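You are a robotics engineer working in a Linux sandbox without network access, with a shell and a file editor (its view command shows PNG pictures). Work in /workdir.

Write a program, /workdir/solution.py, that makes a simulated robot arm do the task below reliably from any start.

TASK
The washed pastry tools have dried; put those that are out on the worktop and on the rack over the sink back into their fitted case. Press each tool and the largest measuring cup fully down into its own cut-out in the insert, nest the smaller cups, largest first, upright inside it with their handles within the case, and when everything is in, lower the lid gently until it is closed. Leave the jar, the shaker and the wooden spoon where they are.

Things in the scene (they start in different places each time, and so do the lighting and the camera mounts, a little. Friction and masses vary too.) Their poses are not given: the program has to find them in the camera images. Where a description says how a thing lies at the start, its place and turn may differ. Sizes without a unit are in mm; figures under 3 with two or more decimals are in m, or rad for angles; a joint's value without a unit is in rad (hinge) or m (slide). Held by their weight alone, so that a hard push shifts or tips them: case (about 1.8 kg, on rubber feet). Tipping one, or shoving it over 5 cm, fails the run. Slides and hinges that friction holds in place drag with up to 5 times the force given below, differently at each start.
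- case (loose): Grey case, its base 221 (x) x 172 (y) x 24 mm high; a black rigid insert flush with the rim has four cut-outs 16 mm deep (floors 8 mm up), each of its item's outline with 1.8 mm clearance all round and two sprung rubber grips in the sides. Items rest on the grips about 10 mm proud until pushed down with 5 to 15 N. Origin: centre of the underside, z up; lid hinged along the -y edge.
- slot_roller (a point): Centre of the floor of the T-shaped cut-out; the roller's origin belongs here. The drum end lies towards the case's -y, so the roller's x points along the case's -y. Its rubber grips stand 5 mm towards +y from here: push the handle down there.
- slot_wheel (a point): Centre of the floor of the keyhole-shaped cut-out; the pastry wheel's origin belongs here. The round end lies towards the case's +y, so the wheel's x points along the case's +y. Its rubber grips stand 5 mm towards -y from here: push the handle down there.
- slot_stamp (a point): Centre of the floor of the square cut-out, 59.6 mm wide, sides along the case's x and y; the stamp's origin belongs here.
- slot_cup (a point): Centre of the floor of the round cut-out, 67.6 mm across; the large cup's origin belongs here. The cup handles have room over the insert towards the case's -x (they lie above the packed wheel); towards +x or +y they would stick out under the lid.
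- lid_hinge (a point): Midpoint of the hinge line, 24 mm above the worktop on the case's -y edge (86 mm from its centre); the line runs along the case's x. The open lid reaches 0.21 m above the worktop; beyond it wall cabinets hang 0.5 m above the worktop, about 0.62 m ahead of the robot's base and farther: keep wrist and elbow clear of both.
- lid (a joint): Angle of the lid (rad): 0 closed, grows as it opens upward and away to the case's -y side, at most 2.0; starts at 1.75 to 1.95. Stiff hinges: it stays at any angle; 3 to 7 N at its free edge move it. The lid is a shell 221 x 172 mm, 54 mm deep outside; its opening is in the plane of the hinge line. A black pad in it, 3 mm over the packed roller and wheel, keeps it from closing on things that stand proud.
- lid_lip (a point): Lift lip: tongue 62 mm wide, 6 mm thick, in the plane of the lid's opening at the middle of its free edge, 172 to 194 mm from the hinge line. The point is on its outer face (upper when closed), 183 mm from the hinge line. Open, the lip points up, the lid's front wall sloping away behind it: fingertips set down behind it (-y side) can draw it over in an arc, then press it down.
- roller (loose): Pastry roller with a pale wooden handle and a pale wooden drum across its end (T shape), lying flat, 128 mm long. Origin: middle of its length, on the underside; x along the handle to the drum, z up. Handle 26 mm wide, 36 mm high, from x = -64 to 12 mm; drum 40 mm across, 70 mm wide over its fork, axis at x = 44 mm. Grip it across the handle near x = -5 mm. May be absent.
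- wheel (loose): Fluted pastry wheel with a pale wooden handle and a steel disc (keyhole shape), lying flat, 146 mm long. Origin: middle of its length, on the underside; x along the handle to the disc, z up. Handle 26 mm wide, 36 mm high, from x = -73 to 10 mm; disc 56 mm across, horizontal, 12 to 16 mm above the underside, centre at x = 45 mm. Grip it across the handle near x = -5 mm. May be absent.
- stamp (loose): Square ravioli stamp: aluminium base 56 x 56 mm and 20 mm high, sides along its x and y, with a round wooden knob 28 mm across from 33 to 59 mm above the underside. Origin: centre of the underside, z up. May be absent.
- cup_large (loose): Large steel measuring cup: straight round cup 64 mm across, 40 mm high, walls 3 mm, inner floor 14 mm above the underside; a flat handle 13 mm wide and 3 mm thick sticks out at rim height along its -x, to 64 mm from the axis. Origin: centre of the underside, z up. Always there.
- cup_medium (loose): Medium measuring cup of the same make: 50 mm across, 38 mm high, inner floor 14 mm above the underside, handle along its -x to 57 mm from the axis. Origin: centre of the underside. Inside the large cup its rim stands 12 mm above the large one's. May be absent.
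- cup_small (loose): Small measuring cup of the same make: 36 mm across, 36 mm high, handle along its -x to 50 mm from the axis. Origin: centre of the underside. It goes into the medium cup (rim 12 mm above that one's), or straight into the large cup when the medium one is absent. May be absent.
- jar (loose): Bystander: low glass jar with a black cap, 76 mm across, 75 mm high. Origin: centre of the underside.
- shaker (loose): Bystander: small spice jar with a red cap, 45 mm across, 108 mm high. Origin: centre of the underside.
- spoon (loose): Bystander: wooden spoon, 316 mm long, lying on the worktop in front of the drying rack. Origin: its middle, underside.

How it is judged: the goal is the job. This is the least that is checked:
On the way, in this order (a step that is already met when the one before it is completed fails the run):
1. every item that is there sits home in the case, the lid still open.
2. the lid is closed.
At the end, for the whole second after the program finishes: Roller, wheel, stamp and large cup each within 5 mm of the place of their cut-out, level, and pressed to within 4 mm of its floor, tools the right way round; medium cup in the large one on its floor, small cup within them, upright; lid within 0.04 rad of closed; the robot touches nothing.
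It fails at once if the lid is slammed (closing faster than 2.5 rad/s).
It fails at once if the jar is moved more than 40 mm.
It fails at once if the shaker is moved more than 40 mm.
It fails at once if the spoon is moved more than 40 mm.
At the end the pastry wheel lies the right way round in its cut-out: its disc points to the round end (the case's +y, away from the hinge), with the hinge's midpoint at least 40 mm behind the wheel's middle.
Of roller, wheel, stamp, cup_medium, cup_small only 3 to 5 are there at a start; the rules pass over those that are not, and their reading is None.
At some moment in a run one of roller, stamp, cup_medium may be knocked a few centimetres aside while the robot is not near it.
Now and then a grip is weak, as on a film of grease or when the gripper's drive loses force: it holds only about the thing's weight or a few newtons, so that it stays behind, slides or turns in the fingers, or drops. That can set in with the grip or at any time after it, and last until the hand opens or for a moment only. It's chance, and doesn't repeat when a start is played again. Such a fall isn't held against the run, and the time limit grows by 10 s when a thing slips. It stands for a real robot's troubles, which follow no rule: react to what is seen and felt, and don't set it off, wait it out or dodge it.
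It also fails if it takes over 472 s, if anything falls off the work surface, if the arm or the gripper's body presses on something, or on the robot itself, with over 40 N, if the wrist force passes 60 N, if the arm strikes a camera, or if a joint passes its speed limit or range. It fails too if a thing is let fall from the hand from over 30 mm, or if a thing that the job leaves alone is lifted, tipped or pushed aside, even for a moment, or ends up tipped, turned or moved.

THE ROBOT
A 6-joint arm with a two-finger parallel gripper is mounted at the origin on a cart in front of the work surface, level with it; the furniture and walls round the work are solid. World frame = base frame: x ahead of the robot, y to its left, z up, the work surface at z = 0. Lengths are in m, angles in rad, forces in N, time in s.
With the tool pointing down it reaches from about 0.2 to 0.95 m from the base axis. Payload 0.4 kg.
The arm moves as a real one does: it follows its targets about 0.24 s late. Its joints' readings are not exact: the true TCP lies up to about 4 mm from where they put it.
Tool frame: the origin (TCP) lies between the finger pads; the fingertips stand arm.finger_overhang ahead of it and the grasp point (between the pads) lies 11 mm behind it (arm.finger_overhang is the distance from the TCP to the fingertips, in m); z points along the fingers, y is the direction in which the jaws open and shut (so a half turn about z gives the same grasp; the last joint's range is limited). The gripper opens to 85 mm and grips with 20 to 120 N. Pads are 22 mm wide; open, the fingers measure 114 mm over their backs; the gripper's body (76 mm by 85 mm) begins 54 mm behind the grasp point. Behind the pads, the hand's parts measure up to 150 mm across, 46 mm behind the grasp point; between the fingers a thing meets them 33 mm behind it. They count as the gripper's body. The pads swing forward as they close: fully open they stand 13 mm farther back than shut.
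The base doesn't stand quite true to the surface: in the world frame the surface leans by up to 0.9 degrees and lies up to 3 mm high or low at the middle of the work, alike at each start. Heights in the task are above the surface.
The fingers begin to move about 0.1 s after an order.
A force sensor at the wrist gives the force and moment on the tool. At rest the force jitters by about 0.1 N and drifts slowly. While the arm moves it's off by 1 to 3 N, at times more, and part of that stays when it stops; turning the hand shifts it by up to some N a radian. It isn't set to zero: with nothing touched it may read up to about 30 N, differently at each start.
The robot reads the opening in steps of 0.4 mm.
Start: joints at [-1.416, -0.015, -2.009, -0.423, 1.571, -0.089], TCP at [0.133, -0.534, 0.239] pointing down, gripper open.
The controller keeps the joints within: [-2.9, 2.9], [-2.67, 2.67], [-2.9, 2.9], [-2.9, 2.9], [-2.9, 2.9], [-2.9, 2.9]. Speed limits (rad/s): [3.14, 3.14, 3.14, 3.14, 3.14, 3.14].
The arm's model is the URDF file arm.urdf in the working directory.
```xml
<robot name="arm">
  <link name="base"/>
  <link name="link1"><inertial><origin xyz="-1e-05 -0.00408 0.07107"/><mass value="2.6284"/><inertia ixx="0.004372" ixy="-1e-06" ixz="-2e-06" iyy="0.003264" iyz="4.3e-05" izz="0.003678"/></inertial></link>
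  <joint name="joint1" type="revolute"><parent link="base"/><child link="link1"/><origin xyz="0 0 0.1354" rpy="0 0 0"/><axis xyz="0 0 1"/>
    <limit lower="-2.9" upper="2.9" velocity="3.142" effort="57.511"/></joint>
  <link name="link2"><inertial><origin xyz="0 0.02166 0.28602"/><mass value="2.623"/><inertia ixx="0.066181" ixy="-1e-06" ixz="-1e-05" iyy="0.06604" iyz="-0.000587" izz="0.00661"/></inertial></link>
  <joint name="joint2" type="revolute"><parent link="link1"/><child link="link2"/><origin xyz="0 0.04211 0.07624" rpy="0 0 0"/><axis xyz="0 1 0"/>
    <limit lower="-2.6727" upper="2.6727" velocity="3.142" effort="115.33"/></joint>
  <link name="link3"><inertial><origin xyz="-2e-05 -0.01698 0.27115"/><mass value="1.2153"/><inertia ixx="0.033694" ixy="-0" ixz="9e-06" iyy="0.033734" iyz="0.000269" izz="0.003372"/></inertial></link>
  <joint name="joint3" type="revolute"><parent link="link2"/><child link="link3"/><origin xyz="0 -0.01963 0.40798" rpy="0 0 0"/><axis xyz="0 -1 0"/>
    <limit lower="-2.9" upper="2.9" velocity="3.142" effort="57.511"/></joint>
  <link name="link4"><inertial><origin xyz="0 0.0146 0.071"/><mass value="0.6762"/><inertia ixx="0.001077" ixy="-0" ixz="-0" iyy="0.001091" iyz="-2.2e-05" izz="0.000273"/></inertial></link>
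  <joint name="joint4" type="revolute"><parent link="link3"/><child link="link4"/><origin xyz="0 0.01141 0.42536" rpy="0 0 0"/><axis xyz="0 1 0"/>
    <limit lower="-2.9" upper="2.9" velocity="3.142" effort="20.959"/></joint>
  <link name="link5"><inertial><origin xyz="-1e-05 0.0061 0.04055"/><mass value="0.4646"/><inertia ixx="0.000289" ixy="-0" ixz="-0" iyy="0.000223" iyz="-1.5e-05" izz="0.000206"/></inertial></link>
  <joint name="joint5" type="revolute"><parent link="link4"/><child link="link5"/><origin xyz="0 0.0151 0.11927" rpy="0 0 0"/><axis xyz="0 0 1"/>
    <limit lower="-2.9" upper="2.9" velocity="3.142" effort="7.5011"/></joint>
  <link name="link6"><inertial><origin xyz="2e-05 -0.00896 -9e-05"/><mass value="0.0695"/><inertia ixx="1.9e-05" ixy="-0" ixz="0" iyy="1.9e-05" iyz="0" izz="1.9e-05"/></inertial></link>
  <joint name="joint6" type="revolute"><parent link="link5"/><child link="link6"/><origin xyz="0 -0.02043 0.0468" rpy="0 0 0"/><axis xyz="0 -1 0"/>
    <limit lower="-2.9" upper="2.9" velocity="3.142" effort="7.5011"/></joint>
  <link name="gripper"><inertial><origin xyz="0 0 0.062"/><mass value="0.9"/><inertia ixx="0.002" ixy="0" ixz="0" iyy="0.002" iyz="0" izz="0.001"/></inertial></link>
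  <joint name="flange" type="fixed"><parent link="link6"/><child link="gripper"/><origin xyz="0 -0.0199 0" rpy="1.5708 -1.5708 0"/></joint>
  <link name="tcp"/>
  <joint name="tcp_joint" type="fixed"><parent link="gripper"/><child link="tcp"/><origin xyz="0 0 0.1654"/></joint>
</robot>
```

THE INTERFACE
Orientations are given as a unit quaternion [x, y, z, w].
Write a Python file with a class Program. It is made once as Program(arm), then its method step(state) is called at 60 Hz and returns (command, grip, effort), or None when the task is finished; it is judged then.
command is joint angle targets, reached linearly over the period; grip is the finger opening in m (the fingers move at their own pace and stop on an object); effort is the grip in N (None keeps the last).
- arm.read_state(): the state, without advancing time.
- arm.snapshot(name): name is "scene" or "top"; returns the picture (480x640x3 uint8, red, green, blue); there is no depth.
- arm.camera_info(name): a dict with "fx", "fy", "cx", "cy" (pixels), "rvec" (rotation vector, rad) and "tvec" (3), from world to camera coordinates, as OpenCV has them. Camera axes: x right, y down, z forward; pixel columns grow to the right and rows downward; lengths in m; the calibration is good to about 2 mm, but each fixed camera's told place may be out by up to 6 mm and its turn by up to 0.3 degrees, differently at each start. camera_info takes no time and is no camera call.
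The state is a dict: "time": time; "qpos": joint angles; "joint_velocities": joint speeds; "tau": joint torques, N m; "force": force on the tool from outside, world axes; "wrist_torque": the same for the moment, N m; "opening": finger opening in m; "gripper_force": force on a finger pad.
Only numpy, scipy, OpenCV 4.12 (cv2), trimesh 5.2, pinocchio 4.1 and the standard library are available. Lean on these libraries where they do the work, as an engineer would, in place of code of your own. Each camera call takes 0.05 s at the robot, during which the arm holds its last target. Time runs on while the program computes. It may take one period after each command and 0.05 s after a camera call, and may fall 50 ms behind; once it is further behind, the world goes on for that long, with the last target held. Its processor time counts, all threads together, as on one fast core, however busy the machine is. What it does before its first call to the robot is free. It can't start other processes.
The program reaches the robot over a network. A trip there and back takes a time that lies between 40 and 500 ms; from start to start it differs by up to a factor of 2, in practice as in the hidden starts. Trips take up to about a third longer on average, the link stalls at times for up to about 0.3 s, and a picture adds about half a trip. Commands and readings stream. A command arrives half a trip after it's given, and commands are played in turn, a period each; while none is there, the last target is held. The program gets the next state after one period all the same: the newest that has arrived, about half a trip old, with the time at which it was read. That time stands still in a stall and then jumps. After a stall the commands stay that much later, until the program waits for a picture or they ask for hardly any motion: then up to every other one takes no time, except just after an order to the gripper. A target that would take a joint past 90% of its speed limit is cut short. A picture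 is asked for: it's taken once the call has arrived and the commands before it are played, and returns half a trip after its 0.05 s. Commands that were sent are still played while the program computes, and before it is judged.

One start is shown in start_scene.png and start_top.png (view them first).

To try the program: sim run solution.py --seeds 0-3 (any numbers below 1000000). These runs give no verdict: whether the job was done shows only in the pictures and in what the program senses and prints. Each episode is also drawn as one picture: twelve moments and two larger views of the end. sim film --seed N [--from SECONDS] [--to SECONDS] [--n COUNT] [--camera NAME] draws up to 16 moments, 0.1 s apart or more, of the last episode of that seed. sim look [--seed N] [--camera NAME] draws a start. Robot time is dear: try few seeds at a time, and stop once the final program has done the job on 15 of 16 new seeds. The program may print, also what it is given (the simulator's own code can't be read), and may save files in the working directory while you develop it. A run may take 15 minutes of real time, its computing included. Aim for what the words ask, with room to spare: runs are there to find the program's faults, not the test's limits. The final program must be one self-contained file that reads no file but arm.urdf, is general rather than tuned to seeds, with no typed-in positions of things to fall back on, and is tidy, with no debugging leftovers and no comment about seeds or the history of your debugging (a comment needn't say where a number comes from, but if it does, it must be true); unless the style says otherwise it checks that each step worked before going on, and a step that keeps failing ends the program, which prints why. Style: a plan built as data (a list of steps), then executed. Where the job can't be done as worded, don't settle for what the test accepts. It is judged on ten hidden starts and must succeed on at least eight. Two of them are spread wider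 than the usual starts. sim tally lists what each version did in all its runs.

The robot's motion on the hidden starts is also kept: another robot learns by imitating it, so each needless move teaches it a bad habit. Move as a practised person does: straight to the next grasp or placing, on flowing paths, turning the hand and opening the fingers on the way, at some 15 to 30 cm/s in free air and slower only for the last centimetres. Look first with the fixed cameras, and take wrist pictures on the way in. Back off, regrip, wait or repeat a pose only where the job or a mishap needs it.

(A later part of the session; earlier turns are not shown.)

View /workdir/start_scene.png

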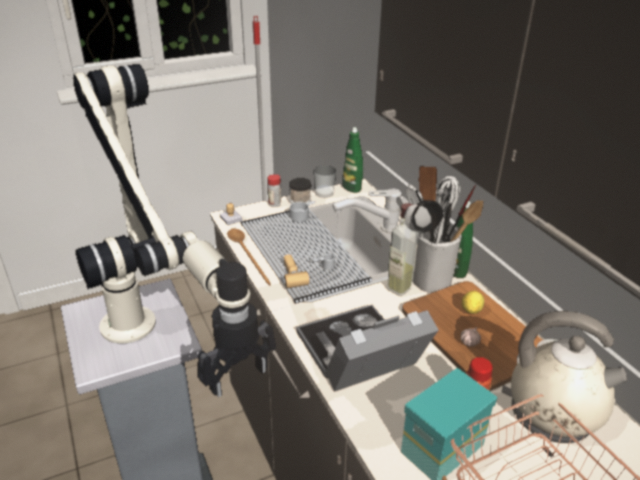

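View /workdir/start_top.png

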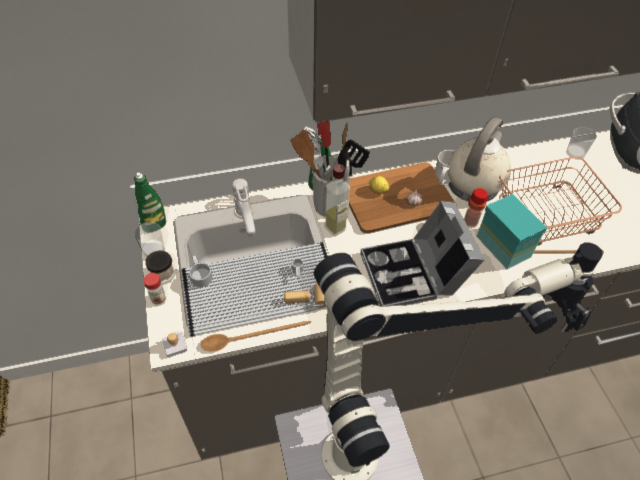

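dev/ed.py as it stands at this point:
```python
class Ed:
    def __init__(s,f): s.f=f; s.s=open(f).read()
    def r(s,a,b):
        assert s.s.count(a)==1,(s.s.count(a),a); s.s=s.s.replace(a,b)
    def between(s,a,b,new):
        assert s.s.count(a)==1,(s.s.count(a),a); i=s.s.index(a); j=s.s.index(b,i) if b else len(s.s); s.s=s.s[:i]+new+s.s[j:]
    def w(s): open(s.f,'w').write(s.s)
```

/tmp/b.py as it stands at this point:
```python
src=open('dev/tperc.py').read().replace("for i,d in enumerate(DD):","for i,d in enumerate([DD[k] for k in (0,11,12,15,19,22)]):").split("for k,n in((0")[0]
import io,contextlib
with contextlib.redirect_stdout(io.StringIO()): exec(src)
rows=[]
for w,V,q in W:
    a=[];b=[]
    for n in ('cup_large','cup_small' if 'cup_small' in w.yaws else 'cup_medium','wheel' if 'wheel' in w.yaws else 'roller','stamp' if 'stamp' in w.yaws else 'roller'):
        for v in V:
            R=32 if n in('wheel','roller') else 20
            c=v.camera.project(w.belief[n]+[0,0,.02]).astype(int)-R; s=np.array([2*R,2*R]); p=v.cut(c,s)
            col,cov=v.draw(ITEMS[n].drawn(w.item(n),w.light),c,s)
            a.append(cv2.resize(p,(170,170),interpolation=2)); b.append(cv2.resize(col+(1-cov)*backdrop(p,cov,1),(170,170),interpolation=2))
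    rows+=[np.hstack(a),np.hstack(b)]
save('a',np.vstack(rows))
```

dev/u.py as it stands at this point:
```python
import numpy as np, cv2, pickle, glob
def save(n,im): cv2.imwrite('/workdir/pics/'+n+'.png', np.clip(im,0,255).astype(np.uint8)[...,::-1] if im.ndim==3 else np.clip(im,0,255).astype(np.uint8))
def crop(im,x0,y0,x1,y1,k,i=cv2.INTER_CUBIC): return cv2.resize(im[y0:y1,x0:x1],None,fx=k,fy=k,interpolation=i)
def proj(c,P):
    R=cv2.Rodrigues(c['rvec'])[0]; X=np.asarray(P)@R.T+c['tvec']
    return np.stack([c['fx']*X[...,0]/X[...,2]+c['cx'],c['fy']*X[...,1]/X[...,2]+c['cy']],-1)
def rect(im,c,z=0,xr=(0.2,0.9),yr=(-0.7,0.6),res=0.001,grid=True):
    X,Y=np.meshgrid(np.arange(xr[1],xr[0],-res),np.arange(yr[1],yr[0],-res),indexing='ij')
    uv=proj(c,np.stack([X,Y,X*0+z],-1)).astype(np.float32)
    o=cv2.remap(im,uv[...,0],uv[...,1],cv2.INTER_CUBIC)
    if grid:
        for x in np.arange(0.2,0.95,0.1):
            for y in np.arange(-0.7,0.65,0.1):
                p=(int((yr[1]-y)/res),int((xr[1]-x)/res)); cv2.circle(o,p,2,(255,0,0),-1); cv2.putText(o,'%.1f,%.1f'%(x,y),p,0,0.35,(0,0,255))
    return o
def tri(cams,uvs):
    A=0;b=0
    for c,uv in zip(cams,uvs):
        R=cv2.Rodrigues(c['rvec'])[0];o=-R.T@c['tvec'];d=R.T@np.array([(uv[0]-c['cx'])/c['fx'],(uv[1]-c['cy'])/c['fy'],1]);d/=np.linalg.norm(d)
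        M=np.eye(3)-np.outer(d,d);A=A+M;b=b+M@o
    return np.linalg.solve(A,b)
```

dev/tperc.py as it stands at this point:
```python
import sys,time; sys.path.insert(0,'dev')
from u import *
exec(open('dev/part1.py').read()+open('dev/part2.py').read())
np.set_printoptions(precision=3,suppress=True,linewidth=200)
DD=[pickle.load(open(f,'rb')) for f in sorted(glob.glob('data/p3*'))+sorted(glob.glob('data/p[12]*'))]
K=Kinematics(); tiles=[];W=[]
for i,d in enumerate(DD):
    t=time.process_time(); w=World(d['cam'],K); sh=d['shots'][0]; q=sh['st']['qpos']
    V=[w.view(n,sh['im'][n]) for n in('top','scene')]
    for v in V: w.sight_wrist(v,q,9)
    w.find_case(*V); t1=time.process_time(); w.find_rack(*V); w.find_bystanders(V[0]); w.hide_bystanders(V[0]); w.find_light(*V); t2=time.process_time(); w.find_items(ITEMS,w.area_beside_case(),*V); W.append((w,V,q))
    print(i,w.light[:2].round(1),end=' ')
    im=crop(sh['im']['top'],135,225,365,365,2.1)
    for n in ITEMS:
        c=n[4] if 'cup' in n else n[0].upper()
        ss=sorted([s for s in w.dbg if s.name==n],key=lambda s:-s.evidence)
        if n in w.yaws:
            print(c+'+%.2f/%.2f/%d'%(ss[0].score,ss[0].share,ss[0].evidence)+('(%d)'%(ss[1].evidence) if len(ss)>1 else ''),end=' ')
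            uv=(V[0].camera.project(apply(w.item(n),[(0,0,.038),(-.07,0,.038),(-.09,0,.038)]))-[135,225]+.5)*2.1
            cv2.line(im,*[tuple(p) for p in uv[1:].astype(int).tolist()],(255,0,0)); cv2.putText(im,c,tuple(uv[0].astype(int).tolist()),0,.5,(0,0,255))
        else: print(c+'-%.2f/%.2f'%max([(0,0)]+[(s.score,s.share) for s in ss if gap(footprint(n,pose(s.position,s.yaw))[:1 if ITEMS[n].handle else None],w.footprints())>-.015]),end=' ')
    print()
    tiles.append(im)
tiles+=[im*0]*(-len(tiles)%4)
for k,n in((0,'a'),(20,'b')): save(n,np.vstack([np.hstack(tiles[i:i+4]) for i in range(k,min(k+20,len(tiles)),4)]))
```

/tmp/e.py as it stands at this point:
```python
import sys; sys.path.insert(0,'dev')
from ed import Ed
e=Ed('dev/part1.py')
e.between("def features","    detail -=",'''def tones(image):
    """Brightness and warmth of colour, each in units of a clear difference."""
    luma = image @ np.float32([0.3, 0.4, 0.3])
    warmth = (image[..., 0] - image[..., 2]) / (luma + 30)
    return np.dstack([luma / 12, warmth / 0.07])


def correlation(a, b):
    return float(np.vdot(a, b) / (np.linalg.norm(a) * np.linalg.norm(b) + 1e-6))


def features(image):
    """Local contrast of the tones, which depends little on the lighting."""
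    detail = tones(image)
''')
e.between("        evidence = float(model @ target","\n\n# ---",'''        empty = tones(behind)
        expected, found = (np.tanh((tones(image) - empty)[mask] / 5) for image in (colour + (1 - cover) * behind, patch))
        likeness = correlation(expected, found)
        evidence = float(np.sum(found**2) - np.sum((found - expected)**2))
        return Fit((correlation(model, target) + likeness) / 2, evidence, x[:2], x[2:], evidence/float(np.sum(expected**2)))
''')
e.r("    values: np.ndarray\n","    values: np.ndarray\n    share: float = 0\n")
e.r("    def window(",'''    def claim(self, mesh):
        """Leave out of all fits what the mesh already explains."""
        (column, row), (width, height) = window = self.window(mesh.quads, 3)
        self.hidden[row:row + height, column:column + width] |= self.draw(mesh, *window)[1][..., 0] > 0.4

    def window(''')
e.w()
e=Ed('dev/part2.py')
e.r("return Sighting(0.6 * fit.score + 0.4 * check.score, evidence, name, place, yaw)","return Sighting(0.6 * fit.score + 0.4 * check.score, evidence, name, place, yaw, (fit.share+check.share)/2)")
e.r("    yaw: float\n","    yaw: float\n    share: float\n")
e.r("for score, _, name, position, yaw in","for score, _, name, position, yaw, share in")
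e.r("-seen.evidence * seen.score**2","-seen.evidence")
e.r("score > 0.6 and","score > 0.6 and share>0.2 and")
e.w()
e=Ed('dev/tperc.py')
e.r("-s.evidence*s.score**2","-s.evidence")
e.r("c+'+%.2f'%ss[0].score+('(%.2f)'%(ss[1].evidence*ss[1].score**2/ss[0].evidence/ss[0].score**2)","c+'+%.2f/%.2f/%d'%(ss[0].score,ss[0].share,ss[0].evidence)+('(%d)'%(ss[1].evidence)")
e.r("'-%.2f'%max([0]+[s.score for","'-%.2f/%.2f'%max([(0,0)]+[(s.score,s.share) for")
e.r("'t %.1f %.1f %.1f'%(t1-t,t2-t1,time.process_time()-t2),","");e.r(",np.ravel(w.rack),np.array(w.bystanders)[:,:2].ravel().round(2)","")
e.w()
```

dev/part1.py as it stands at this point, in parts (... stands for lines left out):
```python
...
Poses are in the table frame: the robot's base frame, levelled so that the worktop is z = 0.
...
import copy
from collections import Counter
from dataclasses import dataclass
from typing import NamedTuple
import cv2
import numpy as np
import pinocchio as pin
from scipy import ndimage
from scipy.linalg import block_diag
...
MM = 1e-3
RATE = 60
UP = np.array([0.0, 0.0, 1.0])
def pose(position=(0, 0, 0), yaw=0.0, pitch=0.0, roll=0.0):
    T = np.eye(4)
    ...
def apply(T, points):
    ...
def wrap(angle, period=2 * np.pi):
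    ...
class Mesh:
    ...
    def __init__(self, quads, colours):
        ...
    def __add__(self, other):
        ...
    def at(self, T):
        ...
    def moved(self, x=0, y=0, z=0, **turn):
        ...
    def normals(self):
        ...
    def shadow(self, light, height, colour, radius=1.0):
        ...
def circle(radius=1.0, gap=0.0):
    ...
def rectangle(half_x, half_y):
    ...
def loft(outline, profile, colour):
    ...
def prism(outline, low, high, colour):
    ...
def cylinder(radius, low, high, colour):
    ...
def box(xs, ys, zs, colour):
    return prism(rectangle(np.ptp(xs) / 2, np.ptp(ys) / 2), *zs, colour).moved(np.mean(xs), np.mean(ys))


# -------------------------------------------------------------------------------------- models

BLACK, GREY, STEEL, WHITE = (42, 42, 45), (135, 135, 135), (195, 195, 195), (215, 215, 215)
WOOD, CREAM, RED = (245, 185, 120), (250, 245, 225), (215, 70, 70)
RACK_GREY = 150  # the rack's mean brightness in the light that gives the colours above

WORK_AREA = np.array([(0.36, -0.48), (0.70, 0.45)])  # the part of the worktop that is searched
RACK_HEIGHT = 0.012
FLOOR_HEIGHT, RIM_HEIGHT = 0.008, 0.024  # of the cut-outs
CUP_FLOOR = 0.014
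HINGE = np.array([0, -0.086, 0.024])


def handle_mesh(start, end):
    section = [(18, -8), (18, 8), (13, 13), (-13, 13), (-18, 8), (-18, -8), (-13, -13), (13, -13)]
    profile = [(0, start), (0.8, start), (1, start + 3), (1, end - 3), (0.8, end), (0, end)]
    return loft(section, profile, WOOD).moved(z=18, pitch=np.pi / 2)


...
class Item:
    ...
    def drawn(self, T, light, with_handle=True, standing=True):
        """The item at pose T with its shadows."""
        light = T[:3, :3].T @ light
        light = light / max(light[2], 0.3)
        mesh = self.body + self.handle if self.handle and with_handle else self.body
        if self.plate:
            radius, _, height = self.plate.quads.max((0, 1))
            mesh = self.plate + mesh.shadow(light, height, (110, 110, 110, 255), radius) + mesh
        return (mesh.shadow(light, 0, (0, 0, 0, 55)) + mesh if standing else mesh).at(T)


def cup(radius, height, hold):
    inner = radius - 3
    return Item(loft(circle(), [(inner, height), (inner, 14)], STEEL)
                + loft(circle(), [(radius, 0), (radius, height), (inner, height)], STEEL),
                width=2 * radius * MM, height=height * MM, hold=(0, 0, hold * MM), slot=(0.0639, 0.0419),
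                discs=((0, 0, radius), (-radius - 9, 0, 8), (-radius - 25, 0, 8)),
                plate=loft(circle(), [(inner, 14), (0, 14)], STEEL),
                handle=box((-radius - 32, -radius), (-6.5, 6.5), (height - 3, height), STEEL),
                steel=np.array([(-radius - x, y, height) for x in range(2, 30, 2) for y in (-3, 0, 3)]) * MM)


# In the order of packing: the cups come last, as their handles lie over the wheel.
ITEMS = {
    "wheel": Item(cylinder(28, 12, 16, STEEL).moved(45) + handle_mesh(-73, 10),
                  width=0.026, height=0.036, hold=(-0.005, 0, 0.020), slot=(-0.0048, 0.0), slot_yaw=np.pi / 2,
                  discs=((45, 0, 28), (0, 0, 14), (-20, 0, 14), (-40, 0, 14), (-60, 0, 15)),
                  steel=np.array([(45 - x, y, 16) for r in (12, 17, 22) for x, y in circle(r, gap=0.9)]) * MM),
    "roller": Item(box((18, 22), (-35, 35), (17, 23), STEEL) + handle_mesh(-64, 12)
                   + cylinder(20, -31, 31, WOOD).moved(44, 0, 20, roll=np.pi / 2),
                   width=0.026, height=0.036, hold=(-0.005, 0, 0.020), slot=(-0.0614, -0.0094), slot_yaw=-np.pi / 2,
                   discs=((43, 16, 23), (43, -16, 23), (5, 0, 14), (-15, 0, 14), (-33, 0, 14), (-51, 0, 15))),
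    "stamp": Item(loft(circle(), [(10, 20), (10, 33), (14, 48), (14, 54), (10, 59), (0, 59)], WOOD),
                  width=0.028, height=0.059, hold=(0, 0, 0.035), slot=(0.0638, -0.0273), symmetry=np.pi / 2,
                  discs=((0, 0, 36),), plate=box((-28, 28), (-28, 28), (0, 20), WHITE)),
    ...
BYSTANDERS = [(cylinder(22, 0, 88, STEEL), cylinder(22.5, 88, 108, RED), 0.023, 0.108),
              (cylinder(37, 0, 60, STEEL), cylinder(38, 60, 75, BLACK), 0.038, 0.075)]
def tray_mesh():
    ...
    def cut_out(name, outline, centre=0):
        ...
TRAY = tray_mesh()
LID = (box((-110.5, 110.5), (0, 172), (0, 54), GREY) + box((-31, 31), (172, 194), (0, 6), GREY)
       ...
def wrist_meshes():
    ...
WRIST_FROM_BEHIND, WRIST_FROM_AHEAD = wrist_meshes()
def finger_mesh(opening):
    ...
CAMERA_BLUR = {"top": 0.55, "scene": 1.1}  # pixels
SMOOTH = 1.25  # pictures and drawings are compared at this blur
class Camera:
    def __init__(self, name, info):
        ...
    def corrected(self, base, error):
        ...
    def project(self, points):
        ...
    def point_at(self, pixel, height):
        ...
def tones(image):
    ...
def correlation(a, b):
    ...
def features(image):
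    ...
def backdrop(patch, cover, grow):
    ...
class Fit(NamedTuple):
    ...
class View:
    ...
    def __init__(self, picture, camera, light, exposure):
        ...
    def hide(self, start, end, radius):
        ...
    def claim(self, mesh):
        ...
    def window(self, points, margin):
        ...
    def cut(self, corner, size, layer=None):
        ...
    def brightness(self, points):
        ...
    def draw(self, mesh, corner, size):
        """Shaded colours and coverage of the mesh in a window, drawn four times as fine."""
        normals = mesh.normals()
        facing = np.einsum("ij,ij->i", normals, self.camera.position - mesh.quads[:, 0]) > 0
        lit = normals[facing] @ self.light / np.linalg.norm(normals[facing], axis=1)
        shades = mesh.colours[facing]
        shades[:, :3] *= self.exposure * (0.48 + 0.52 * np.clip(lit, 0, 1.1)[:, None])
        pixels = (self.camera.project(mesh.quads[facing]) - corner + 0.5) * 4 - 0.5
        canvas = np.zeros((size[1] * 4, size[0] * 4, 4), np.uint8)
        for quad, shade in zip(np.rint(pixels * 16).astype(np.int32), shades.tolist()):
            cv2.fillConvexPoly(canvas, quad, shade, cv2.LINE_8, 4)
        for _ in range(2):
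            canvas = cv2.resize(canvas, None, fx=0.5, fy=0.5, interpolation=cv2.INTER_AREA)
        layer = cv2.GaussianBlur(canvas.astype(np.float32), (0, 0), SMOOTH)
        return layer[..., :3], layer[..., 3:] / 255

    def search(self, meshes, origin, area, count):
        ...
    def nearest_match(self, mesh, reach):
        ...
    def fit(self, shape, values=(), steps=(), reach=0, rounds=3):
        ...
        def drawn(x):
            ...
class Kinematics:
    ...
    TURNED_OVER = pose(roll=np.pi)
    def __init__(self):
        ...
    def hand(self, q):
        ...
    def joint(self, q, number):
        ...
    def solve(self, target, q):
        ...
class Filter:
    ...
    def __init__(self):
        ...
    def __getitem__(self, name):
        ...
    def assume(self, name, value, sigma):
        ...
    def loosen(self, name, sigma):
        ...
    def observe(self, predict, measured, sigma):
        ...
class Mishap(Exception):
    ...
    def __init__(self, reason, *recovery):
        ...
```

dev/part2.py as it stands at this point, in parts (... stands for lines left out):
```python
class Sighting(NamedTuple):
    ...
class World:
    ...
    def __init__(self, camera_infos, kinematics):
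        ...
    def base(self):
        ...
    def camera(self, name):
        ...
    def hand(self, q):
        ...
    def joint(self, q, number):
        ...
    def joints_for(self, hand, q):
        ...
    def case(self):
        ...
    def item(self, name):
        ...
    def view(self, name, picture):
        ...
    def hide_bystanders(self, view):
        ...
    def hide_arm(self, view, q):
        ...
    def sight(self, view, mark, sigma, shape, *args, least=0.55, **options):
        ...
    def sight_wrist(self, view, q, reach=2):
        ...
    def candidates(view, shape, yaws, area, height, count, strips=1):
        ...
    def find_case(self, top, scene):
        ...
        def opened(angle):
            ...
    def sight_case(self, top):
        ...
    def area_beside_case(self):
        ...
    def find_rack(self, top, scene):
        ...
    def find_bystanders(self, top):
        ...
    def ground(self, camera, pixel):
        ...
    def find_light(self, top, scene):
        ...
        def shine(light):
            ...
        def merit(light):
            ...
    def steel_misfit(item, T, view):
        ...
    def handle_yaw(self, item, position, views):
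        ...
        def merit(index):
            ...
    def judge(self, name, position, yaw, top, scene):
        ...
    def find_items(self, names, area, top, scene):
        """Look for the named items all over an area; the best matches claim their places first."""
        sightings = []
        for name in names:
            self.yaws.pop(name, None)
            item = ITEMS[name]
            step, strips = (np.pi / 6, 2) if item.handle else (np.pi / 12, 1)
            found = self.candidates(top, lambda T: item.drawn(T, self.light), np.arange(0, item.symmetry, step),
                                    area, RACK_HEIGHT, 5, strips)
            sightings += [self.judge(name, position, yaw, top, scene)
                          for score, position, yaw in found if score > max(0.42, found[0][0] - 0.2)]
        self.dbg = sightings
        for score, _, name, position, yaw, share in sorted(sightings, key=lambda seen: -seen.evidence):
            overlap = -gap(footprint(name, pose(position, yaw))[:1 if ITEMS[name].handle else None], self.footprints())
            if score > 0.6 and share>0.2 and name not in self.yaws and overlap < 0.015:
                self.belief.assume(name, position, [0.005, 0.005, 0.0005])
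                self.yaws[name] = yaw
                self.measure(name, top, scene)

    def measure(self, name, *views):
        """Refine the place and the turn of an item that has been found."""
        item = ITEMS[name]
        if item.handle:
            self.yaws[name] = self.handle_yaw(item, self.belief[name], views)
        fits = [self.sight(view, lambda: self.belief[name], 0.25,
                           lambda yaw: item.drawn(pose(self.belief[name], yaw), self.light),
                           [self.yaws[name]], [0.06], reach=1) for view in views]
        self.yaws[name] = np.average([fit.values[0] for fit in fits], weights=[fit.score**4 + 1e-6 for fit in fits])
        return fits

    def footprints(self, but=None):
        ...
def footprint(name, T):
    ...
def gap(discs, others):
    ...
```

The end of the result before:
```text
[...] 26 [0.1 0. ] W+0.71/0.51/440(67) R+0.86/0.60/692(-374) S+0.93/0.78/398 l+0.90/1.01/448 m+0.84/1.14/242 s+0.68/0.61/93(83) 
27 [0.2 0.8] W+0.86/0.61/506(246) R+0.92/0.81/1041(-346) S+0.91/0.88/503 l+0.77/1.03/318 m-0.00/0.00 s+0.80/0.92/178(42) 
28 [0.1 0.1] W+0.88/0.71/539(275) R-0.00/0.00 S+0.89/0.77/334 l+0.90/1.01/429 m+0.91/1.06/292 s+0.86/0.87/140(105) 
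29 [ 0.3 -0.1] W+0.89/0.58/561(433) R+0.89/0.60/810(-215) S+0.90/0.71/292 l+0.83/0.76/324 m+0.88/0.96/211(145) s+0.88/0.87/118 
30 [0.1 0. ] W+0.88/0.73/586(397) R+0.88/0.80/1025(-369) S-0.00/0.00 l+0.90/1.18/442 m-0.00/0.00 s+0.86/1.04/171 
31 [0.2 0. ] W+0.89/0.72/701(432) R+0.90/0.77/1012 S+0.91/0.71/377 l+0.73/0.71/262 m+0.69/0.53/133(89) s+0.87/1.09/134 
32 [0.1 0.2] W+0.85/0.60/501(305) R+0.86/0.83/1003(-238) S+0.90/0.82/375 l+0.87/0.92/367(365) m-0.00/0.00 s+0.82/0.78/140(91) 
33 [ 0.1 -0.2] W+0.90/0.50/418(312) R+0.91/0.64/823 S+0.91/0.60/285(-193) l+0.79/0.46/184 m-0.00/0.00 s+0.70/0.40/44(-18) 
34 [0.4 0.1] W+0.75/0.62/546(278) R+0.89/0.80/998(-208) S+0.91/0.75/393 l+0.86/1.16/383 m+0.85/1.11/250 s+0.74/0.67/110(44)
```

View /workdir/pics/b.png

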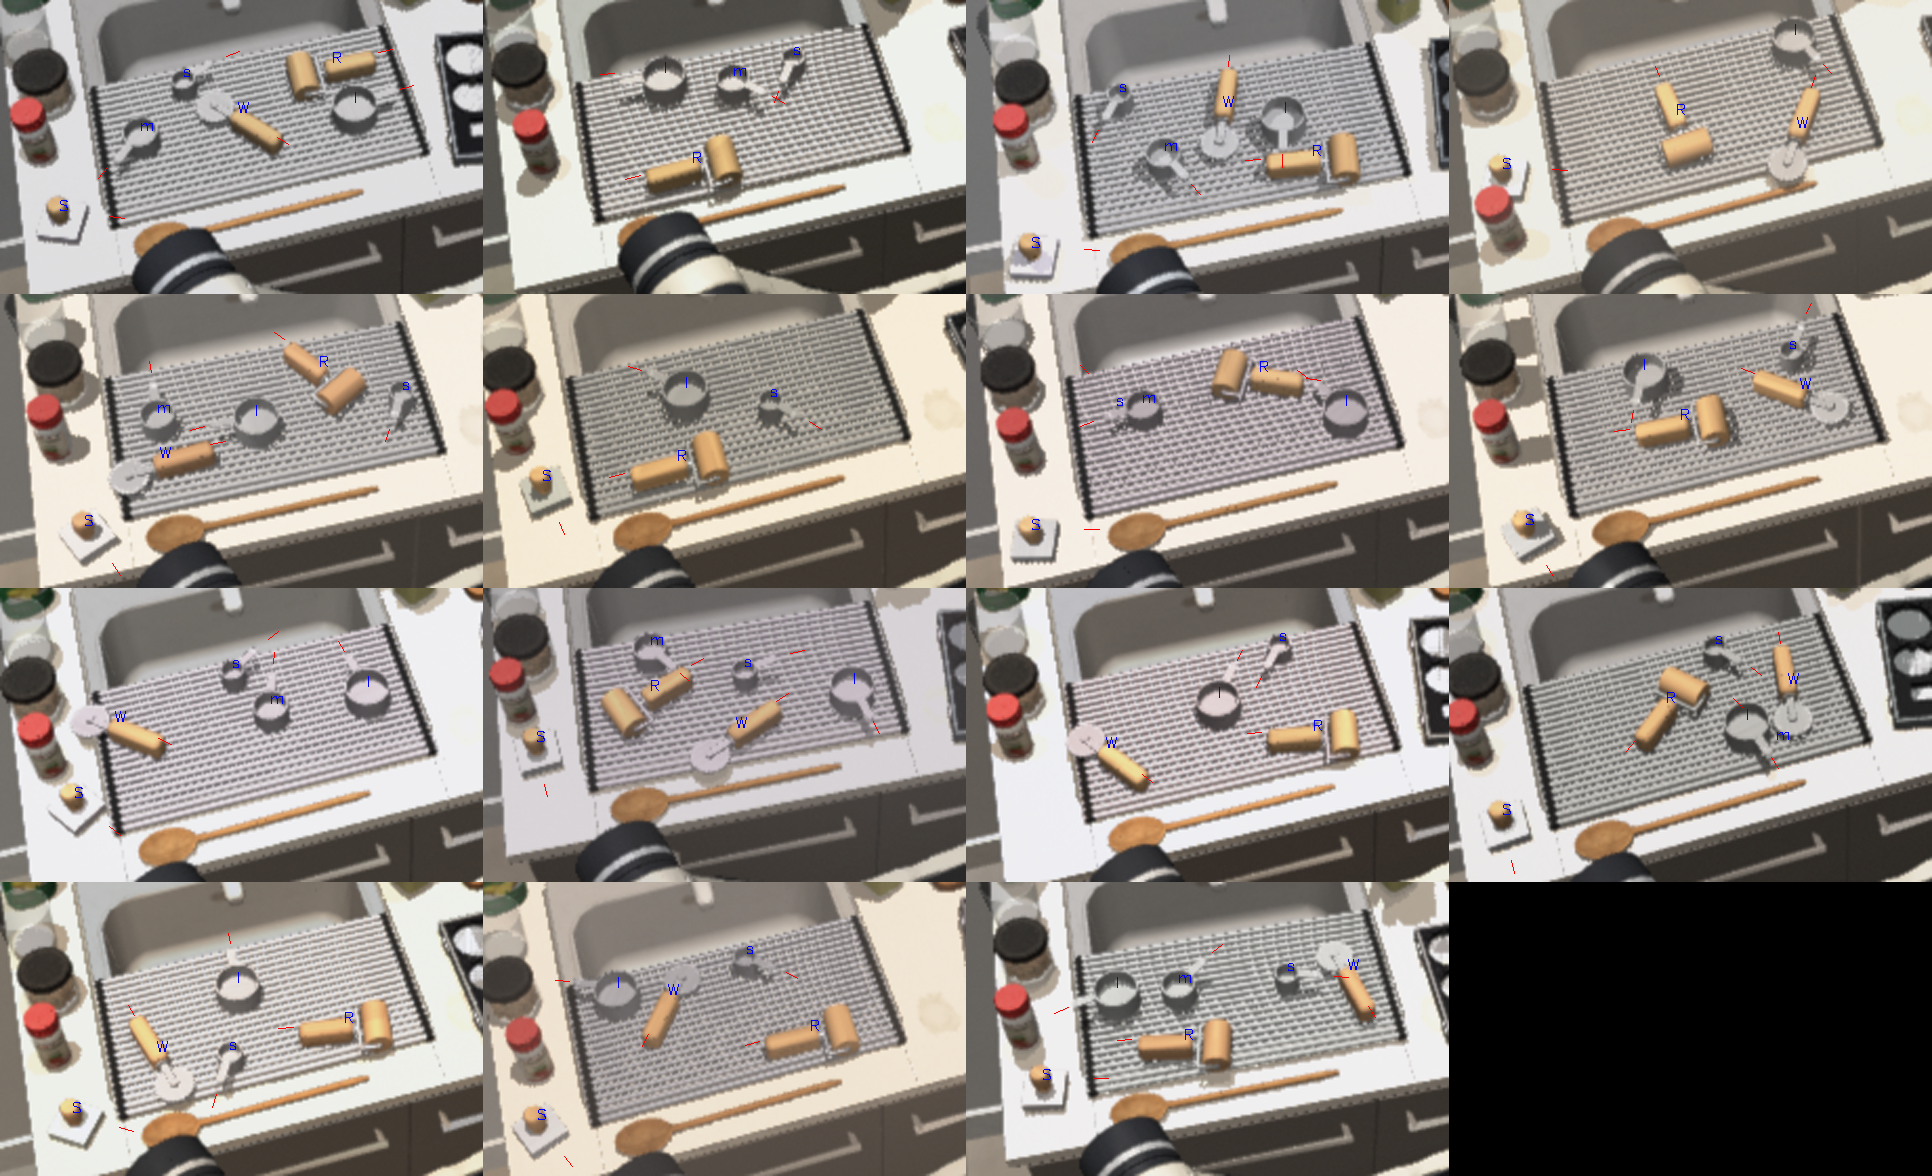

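```bash
cd /workdir; cat > /tmp/e.py <<'E'
import sys; sys.path.insert(0,'dev')
from ed import Ed
e=Ed('dev/part1.py')
e.between("        likeness = ","\n\n# ---",'''        edges, areas = correlation(model, target), correlation(expected, found)
        evidence = float(0.5 * edges * np.linalg.norm(target) + areas * np.linalg.norm(found))
        return Fit((edges + areas) / 2, evidence, x[:2], x[2:])
''')
e.r("    share: float = 0\n","")
e.r("(0.70, 0.45)","(0.67, 0.45)")
e.w()
e=Ed('dev/part2.py')
e.r(", (fit.share+check.share)/2)",")"); e.r("    share: float\n","")
e.between("        self.dbg = sightings","    def measure",'''        self.dbg = []
        for seen in sorted(sightings, key=lambda seen: -seen.evidence * seen.score):
            name = seen.name
            if name in self.yaws or seen.score < 0.5 or gap(np.array([[*seen.position[:2], 0.008]]), self.footprints()) < 0:
                continue
            seen = self.judge(name, seen.position, seen.yaw, top, scene)
            self.dbg.append(seen)
            if seen.score > 0.6:
                self.belief.assume(name, seen.position, [0.005, 0.005, 0.0005])
                self.yaws[name] = seen.yaw
                self.measure(name, top, scene)
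                for view in (top, scene):
                    view.claim(ITEMS[name].drawn(self.item(name), self.light))

''')
e.w()
e=Ed('dev/tperc.py')
e.between("        ss=sorted","            uv=",'''        ss=[s for s in w.dbg if s.name==n]
        print(c+'+-'[n not in w.yaws]+','.join('%.2f'%s.score for s in ss),end=' ')
        if n in w.yaws:
''')
e.between("        else: print(c+'-","    print()\n","")
e.w()
E
python3 /tmp/e.py;OMP_NUM_THREADS=1 python3 dev/tperc.py
```

```text
0 [0.8 1.1] W- R+0.90 S+0.86 l- m- s+0.77 
1 [ 0.1 -0.1] W+0.74 R+0.85 S+0.90 l+0.82 m+0.88 s+0.89 
2 [0.1 0. ] W+0.87 R+0.88 S+0.91 l+0.90 m+0.91 s+0.90 
3 [ 0.1 -0.1] W-0.44 R+0.85 S+0.86 l+0.77 m- s+0.76 
4 [ 0.1 -0.1] W+0.82 R- S- l+0.94 m+0.91 s+0.91 
5 [0.3 0. ] W+0.81 R- S+0.89 l+0.82 m+0.80 s- 
6 [0. 0.] W- R+0.88 S+0.91 l+0.90 m+0.84 s+0.86 
7 [ 0.2 -0.1] W+0.88 R+0.91 S+0.92 l+0.78 m+0.92 s+0.83 
8 [0.2 0. ] W+0.84 R+0.83 S+0.89 l+0.86 m+0.78 s+0.81 
9 [-0.1 -0.9] W+0.61 R- S+0.76 l+0.64 m+0.66 s-0.56 
10 [0.  0.1] W+0.86 R+0.88 S- l+0.92 m-0.34 s+0.88 
11 [ 0.2 -0.1] W+0.88 R+0.90 S+0.90 l+0.80 m- s+0.86 
12 [0.1 0.7] W+0.87 R+0.89 S- l+0.70 m+0.78 s- 
13 [0.3 0. ] W+0.87 R- S+0.88 l+0.93 m+0.92 s- 
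14 [0.1 0.1] W+0.85 R+0.89 S+0.91 l+0.87 m- s- 
15 [1.2 0.1] W+0.87 R- S+0.81 l+0.85 m+0.80 s- 
16 [ 0.2 -0.2] W- R+0.88 S+0.91 l+0.87 m+0.90 s-0.46,0.57 
17 [0. 0.] W+0.81 R+0.87 S- l+0.87 m+0.84 s+0.90 
18 [ 0.2 -0.1] W+0.86 R+0.89 S+0.93 l+0.93 m+0.83 s+0.92 
19 [ 0.2 -0.6] W+0.82 R- S+0.89 l+0.82 m- s+0.74 
20 [0.1 0. ] W+0.89 R+0.85 S+0.91 l+0.92 m+0.86 s+0.89 
21 [ 0.3 -0.1] W- R+0.88 S- l+0.84 m+0.74 s+0.88 
22 [ 0.4 -0.3] W+0.86 R+0.90 S+0.86 l+0.70 m+0.82 s+0.82 
23 [ 0.1 -0.1] W+0.87 R+0.90 S+0.89 l+0.89 m- s- 
24 [0.1 0.3] W+0.89 R+0.89 S+0.92 l+0.91 m+0.89 s+0.86 
25 [ 0.3 -0.2] W- R+0.93 S+0.90 l+0.84 m- s+0.83 
26 [0. 0.] W+0.70 R+0.86 S+0.95 l+0.90 m+0.83 s- 
27 [0.2 0.6] W+0.86 R+0.92 S+0.92 l+0.80 m- s+0.82 
28 [0.1 0.1] W+0.88 R- S+0.90 l+0.90 m+0.88 s+0.90 
29 [0.2 0. ] W+0.89 R+0.89 S+0.91 l+0.85 m+0.90 s+0.90 
30 [0. 0.] W+0.89 R+0.89 S- l+0.90 m- s+0.86 
31 [0.2 0. ] W+0.89 R+0.90 S+0.91 l+0.82 m-0.00 s+0.86 
32 [0.  0.1] W+0.85 R+0.87 S+0.92 l+0.88 m- s+0.84 
33 [ 0.1 -0.3] W+0.90 R+0.91 S+0.90 l+0.87 m- s+0.69 
34 [0.3 0.1] W+0.83 R+0.90 S+0.92 l+0.88 m+0.92 s+0.88
```

```bash
cd /workdir; cat > /tmp/b.py <<'E'
import io,contextlib
with contextlib.redirect_stdout(io.StringIO()): exec(open('dev/tperc.py').read())
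for i in (3,9,26): print([(s.name,s.position,round(s.yaw,2)) for s in W[i][0].dbg])
for i in (9,26): W[i][0].yaws.pop('wheel')
w=W[0][0]; w.belief.assume('cup_large',np.array([.608,-.04,.012]),.002); w.yaws['cup_large']=3.58; w.light=np.array([.6,.7,1])
w=W[9][0]; w.belief.assume('cup_small',[s for s in w.dbg if s.name=='cup_small'][0].position,.002); w.yaws.update(cup_large=3.75,cup_medium=4.63,cup_small=4.28); w.light=np.array([-.33,-.88,1])
pickle.dump([dict(cams={v.camera.name:w.camera(v.camera.name).__dict__ for v in V},im=d['shots'][0]['im'],light=w.light,ex=w.exposure,items={n:(w.belief[n],w.yaws[n]) for n in w.yaws}) for (w,V,q),d in zip(W,DD)],open('data/labels.pkl','wb'))
E
OMP_NUM_THREADS=1 python3 /tmp/b.py
cat > dev/tune.py <<'E'
import sys; sys.path.insert(0,'dev')
from u import *
from multiprocessing import Pool
src=open('dev/part1.py').read()
def R(a,b):
    global src; assert a in src,a; src=src.replace(a,b)
R("(0.48 + 0.52 * np.clip(lit, 0, 1.1)[:, None])","((P['amb'] + P['sky']*np.maximum(normals[facing,2]/np.linalg.norm(normals[facing], axis=1),0)+np.maximum(lit, 0)/np.linalg.norm(self.light))/(P['amb']+P['sky']+1/np.linalg.norm(self.light)))[:, None]*P['gain']")
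R("(0, 0, 0, 55)","(0,0,0,P['al'])"); R("(110, 110, 110, 255)","(P['ps'],)*3+(255,)")
R("(245, 185, 120)","(P['wr'],P['wg'],P['wb'])")
R("[(18, -8), (18, 8), (13, 13), (-13, 13), (-18, 8), (-18, -8), (-13, -13), (13, -13)]","(lambda a,b:[(18,-a),(18,a),(b,13),(-b,13),(-18,a),(-18,-a),(-b,-13),(b,-13)])(13-P['ch'],18-P['ch'])")
R("cylinder(28, 12, 16, STEEL).moved(45) +","cylinder(P['dr'], 12, 16, (P['dc'],)*3).moved(45) + box((10,P['nl']),(-P['nw'],P['nw']),(16,P['nh']),STEEL)+")
R("-31, 31, WOOD","-P['dw'], P['dw'], WOOD")
R("box((18, 22), (-35, 35), (17, 23), STEEL)","box((P['f0'], P['f1']), (-35, 35), (20-P['fh'], 20+P['fh']), STEEL)+box((12,P['f0']),(-P['fw'],P['fw']),(20-P['fh'], 20+P['fh']),STEEL)")
R("[(10, 20), (10, 33), (14, 48), (14, 54), (10, 59), (0, 59)]","[(P['k0'],20),(P['k1'],P['z1']),(P['k2'],P['z2']),(P['k3'],P['z3']),(P['k4'],59),(0,59)]")
R("(0, 20), WHITE","(0,20),(P['sc'],)*3")
R("inner = radius - 3","inner = radius - P['wall']")
R("box((-radius - 32, -radius), (-6.5, 6.5)","box((-radius - P['hl'], -radius), (-P['hw'], P['hw'])")
P0=dict(amb=(.9,.1),sky=(.1,.1),gain=(1,.03),al=(55,10),ps=(110,8),wr=(245,8),wg=(185,8),wb=(120,8),ch=(5,1),dr=(28,.7),dc=(200,8),nl=(48,2),nw=(6,1),nh=(21,1),dw=(31,.7),f0=(18,1),f1=(22,1),fh=(3,1),fw=(5,1),
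 k0=(10,1),k1=(10,1),z1=(33,2),k2=(14,.7),z2=(46,2),k3=(14,.7),z3=(54,1),k4=(10,1),sc=(215,8),wall=(3,.4),hl=(32,1),hw=(6.5,.5))
L=pickle.load(open('data/labels.pkl','rb'))
import types
def mod(P):
    m=types.ModuleType('m'); sys.modules['m']=m; m.P=P; exec(src,m.__dict__); return m
m=mod({k:v[0] for k,v in P0.items()})
for l in L:
    l['V']={}
    for n,c in l['cams'].items():
        C=m.Camera.__new__(m.Camera); C.__dict__=c; l['V'][n]=m.View(l['im'][n],C,l['light'],l['ex'][n])
    l['T']={(n,c):x for n,x in l['items'].items() for c in l['V']}
def ev(m,l,light):
    o=[]
    for (n,c),(p,y) in l['T'].items():
        v=l['V'][c]; v.__class__=m.View; v.light=light; o.append(v.fit(lambda:m.ITEMS[n].drawn(m.pose(p,y),light),rounds=0).score)
    return o
def f(P):
    m=mod(P); return np.mean(sum([ev(m,l,l['light']) for l in L],[]))
P={k:v[0] for k,v in P0.items()}
for it in range(7):
    m=mod(P)
    for l in L:
        l['light']=max([l['light']+d for d in np.array([[0,0,0],[.08,0,0],[-.08,0,0],[0,.08,0],[0,-.08,0]])],key=lambda x:np.mean(ev(m,l,x)))
        for (n,c),(p,y) in l['T'].items():
            v=l['V'][c]; v.light=l['light']; r=v.fit(lambda y:m.ITEMS[n].drawn(m.pose(p,y),l['light']),[y],[.06]); l['T'][n,c]=(v.camera.point_at(v.camera.project(p)+r.shift,p[2]),r.values[0])
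    b=f(P); print(b,{k:round(v,2) for k,v in P.items()},flush=True)
    if it==6:break
    with Pool(4) as pool: r=np.array(pool.map(f,[{**P,k:P[k]+s*P0[k][1]} for k in P for s in(-1,1)])).reshape(-1,2)
    for k,(a,c) in zip(P,r): P[k]+=0.7*P0[k][1]*float(np.clip((c-a)/2/max(2*b-a-c,1e-6),-1.5,1.5))
np.set_printoptions(precision=3,suppress=True,linewidth=200)
for n in m.ITEMS:
    d=np.array([np.r_[(l['T'][n,'top'][0]-l['T'][n,'scene'][0])[:2]*1000,l['T'][n,'top'][1]-l['T'][n,'scene'][1]] for l in L if n in l['items']]); print(n,np.median(d,0),d.std(0))
for i in (0,9,12,22,33): print(L[i]['light'],list(L[i]['items']),np.array(ev(m,L[i],L[i]['light'])))
E
OMP_NUM_THREADS=1 python3 dev/tune.py
```

```text
[('roller', array([0.544, 0.173, 0.012]), np.float64(3.42)), ('stamp', array([0.477, 0.412, 0.   ]), np.float64(0.26)), ('cup_large', array([0.544, 0.298, 0.012]), np.float64(3.63)), ('wheel', array([0.616, 0.194, 0.012]), np.float64(0.25)), ('cup_small', array([0.561, 0.098, 0.012]), np.float64(1.08))]
[('stamp', array([0.411, 0.399, 0.   ]), np.float64(0.82)), ('wheel', array([0.4  , 0.021, 0.   ]), np.float64(4.7)), ('cup_large', array([ 0.518, -0.004,  0.012]), np.float64(3.71)), ('cup_medium', array([0.522, 0.097, 0.012]), np.float64(4.68)), ('cup_small', array([0.569, 0.168, 0.012]), np.float64(4.2))]
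[('roller', array([0.572, 0.075, 0.012]), np.float64(1.13)), ('stamp', array([ 0.408,  0.416, -0.   ]), np.float64(1.32)), ('cup_large', array([ 0.485, -0.029,  0.012]), np.float64(3.74)), ('wheel', array([ 0.68 , -0.252,  0.   ]), np.float64(3.34)), ('cup_medium', array([0.562, 0.242, 0.012]), np.float64(3.11))]
0.8763397943139786 {'amb': 0.9, 'sky': 0.1, 'gain': 1, 'al': 55, 'ps': 110, 'wr': 245, 'wg': 185, 'wb': 120, 'ch': 5, 'dr': 28, 'dc': 200, 'nl': 48, 'nw': 6, 'nh': 21, 'dw': 31, 'f0': 18, 'f1': 22, 'fh': 3, 'fw': 5, 'k0': 10, 'k1': 10, 'z1': 33, 'k2': 14, 'z2': 46, 'k3': 14, 'z3': 54, 'k4': 10, 'sc': 215, 'wall': 3, 'hl': 32, 'hw': 6.5}
0.9015882879584318 {'amb': 0.8, 'sky': 0.2, 'gain': 0.97, 'al': 44.5, 'ps': 104.47, 'wr': 236.6, 'wg': 176.6, 'wb': 112.85, 'ch': 6.05, 'dr': 27.27, 'dc': 191.6, 'nl': 50.1, 'nw': 7.05, 'nh': 20.71, 'dw': 30.47, 'f0': 18.5, 'f1': 21.29, 'fh': 1.95, 'fw': 4.47, 'k0': 9.35, 'k1': 10.5, 'z1': 30.9, 'k2': 13.83, 'z2': 43.9, 'k3': 13.27, 'z3': 52.95, 'k4': 10.44, 'sc': 212.4, 'wall': 2.58, 'hl': 30.95, 'hw': 5.97}
0.9061441325272123 {'amb': 0.69, 'sky': 0.27, 'gain': 0.96, 'al': 34.0, 'ps': 103.68, 'wr': 228.2, 'wg': 175.09, 'wb': 120.97, 'ch': 6.66, 'dr': 27.01, 'dc': 197.67, 'nl': 49.55, 'nw': 6.33, 'nh': 20.37, 'dw': 30.62, 'f0': 18.27, 'f1': 21.3, 'fh': 0.9, 'fw': 5.52, 'k0': 8.92, 'k1': 10.12, 'z1': 32.11, 'k2': 13.51, 'z2': 44.12, 'k3': 13.11, 'z3': 52.83, 'k4': 10.11, 'sc': 217.21, 'wall': 2.45, 'hl': 29.98, 'hw': 5.73}
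0.907313200467754 {'amb': 0.72, 'sky': 0.23, 'gain': 0.97, 'al': 24.36, 'ps': 100.67, 'wr': 233.37, 'wg': 179.74, 'wb': 119.81, 'ch': 6.57, 'dr': 26.84, 'dc': 200.36, 'nl': 49.45, 'nw': 5.54, 'nh': 19.98, 'dw': 30.83, 'f0': 18.32, 'f1': 21.11, 'fh': -0.15, 'fw': 6.05, 'k0': 9.08, 'k1': 10.54, 'z1': 30.34, 'k2': 13.57, 'z2': 42.02, 'k3': 13.14, 'z3': 53.33, 'k4': 10.07, 'sc': 219.25, 'wall': 2.46, 'hl': 29.54, 'hw': 5.75}
0.9080230136889786 {'amb': 0.67, 'sky': 0.26, 'gain': 0.96, 'al': 24.25, 'ps': 99.93, 'wr': 229.91, 'wg': 175.08, 'wb': 119.04, 'ch': 6.63, 'dr': 26.56, 'dc': 199.86, 'nl': 49.83, 'nw': 5.77, 'nh': 20.05, 'dw': 30.78, 'f0': 18.53, 'f1': 20.07, 'fh': -0.05, 'fw': 5.0, 'k0': 9.01, 'k1': 10.04, 'z1': 31.73, 'k2': 13.38, 'z2': 42.47, 'k3': 13.05, 'z3': 53.3, 'k4': 9.94, 'sc': 219.07, 'wall': 2.42, 'hl': 29.38, 'hw': 5.66}
0.9083803697888341 {'amb': 0.69, 'sky': 0.26, 'gain': 0.97, 'al': 24.01, 'ps': 100.47, 'wr': 233.47, 'wg': 179.25, 'wb': 119.53, 'ch': 6.48, 'dr': 26.53, 'dc': 201.78, 'nl': 49.75, 'nw': 5.75, 'nh': 20.04, 'dw': 30.86, 'f0': 18.25, 'f1': 20.33, 'fh': -0.03, 'fw': 6.05, 'k0': 9.13, 'k1': 10.26, 'z1': 30.78, 'k2': 13.47, 'z2': 40.72, 'k3': 13.02, 'z3': 53.46, 'k4': 9.94, 'sc': 219.66, 'wall': 2.43, 'hl': 29.42, 'hw': 5.71}
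0.9084379008660713 {'amb': 0.66, 'sky': 0.29, 'gain': 0.96, 'al': 23.56, 'ps': 100.52, 'wr': 232.19, 'wg': 176.28, 'wb': 118.92, 'ch': 6.56, 'dr': 26.43, 'dc': 202.02, 'nl': 49.93, 'nw': 5.87, 'nh': 20.09, 'dw': 30.84, 'f0': 18.3, 'f1': 20.41, 'fh': -0.02, 'fw': 5.92, 'k0': 9.12, 'k1': 9.82, 'z1': 31.79, 'k2': 13.35, 'z2': 40.84, 'k3': 12.98, 'z3': 53.52, 'k4': 9.85, 'sc': 219.62, 'wall': 2.42, 'hl': 29.34, 'hw': 5.71}
wheel [-0.328 -0.268  0.008] [0.981 3.721 0.023]
roller [-0.351 -0.848  0.001] [0.519 0.987 0.014]
stamp [-0.884  3.227  0.015] [0.695 3.065 0.046]
cup_large [0.231 0.06  0.01 ] [0.419 1.408 0.055]
cup_medium [0.042 0.244 0.033] [0.808 2.258 0.085]
cup_small [-0.24 -0.01 -0.05] [0.724 1.572 0.083]
[0.68 0.7  1.  ] ['roller', 'stamp', 'cup_small', 'cup_large'] [0.93  0.92  0.945 0.839 0.901 0.791 0.878 0.836]
[-0.41 -0.96  1.  ] ['stamp', 'cup_large', 'cup_medium', 'cup_small'] [0.836 0.846 0.917 0.668 0.899 0.743 0.86  0.731]
[0.301 1.107 1.   ] ['roller', 'wheel', 'cup_medium', 'cup_large'] [0.921 0.913 0.892 0.923 0.907 0.858 0.896 0.803]
[-0.029 -0.489  1.   ] ['roller', 'wheel', 'stamp', 'cup_large', 'cup_medium', 'cup_small'] [0.932 0.94  0.899 0.895 0.959 0.947 0.911 0.889 0.943 0.899 0.963 0.889]
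[-0.089 -0.271  1.   ] ['roller', 'wheel', 'stamp', 'cup_large', 'cup_small'] [0.931 0.922 0.947 0.929 0.957 0.877 0.929 0.661 0.884 0.896]
```

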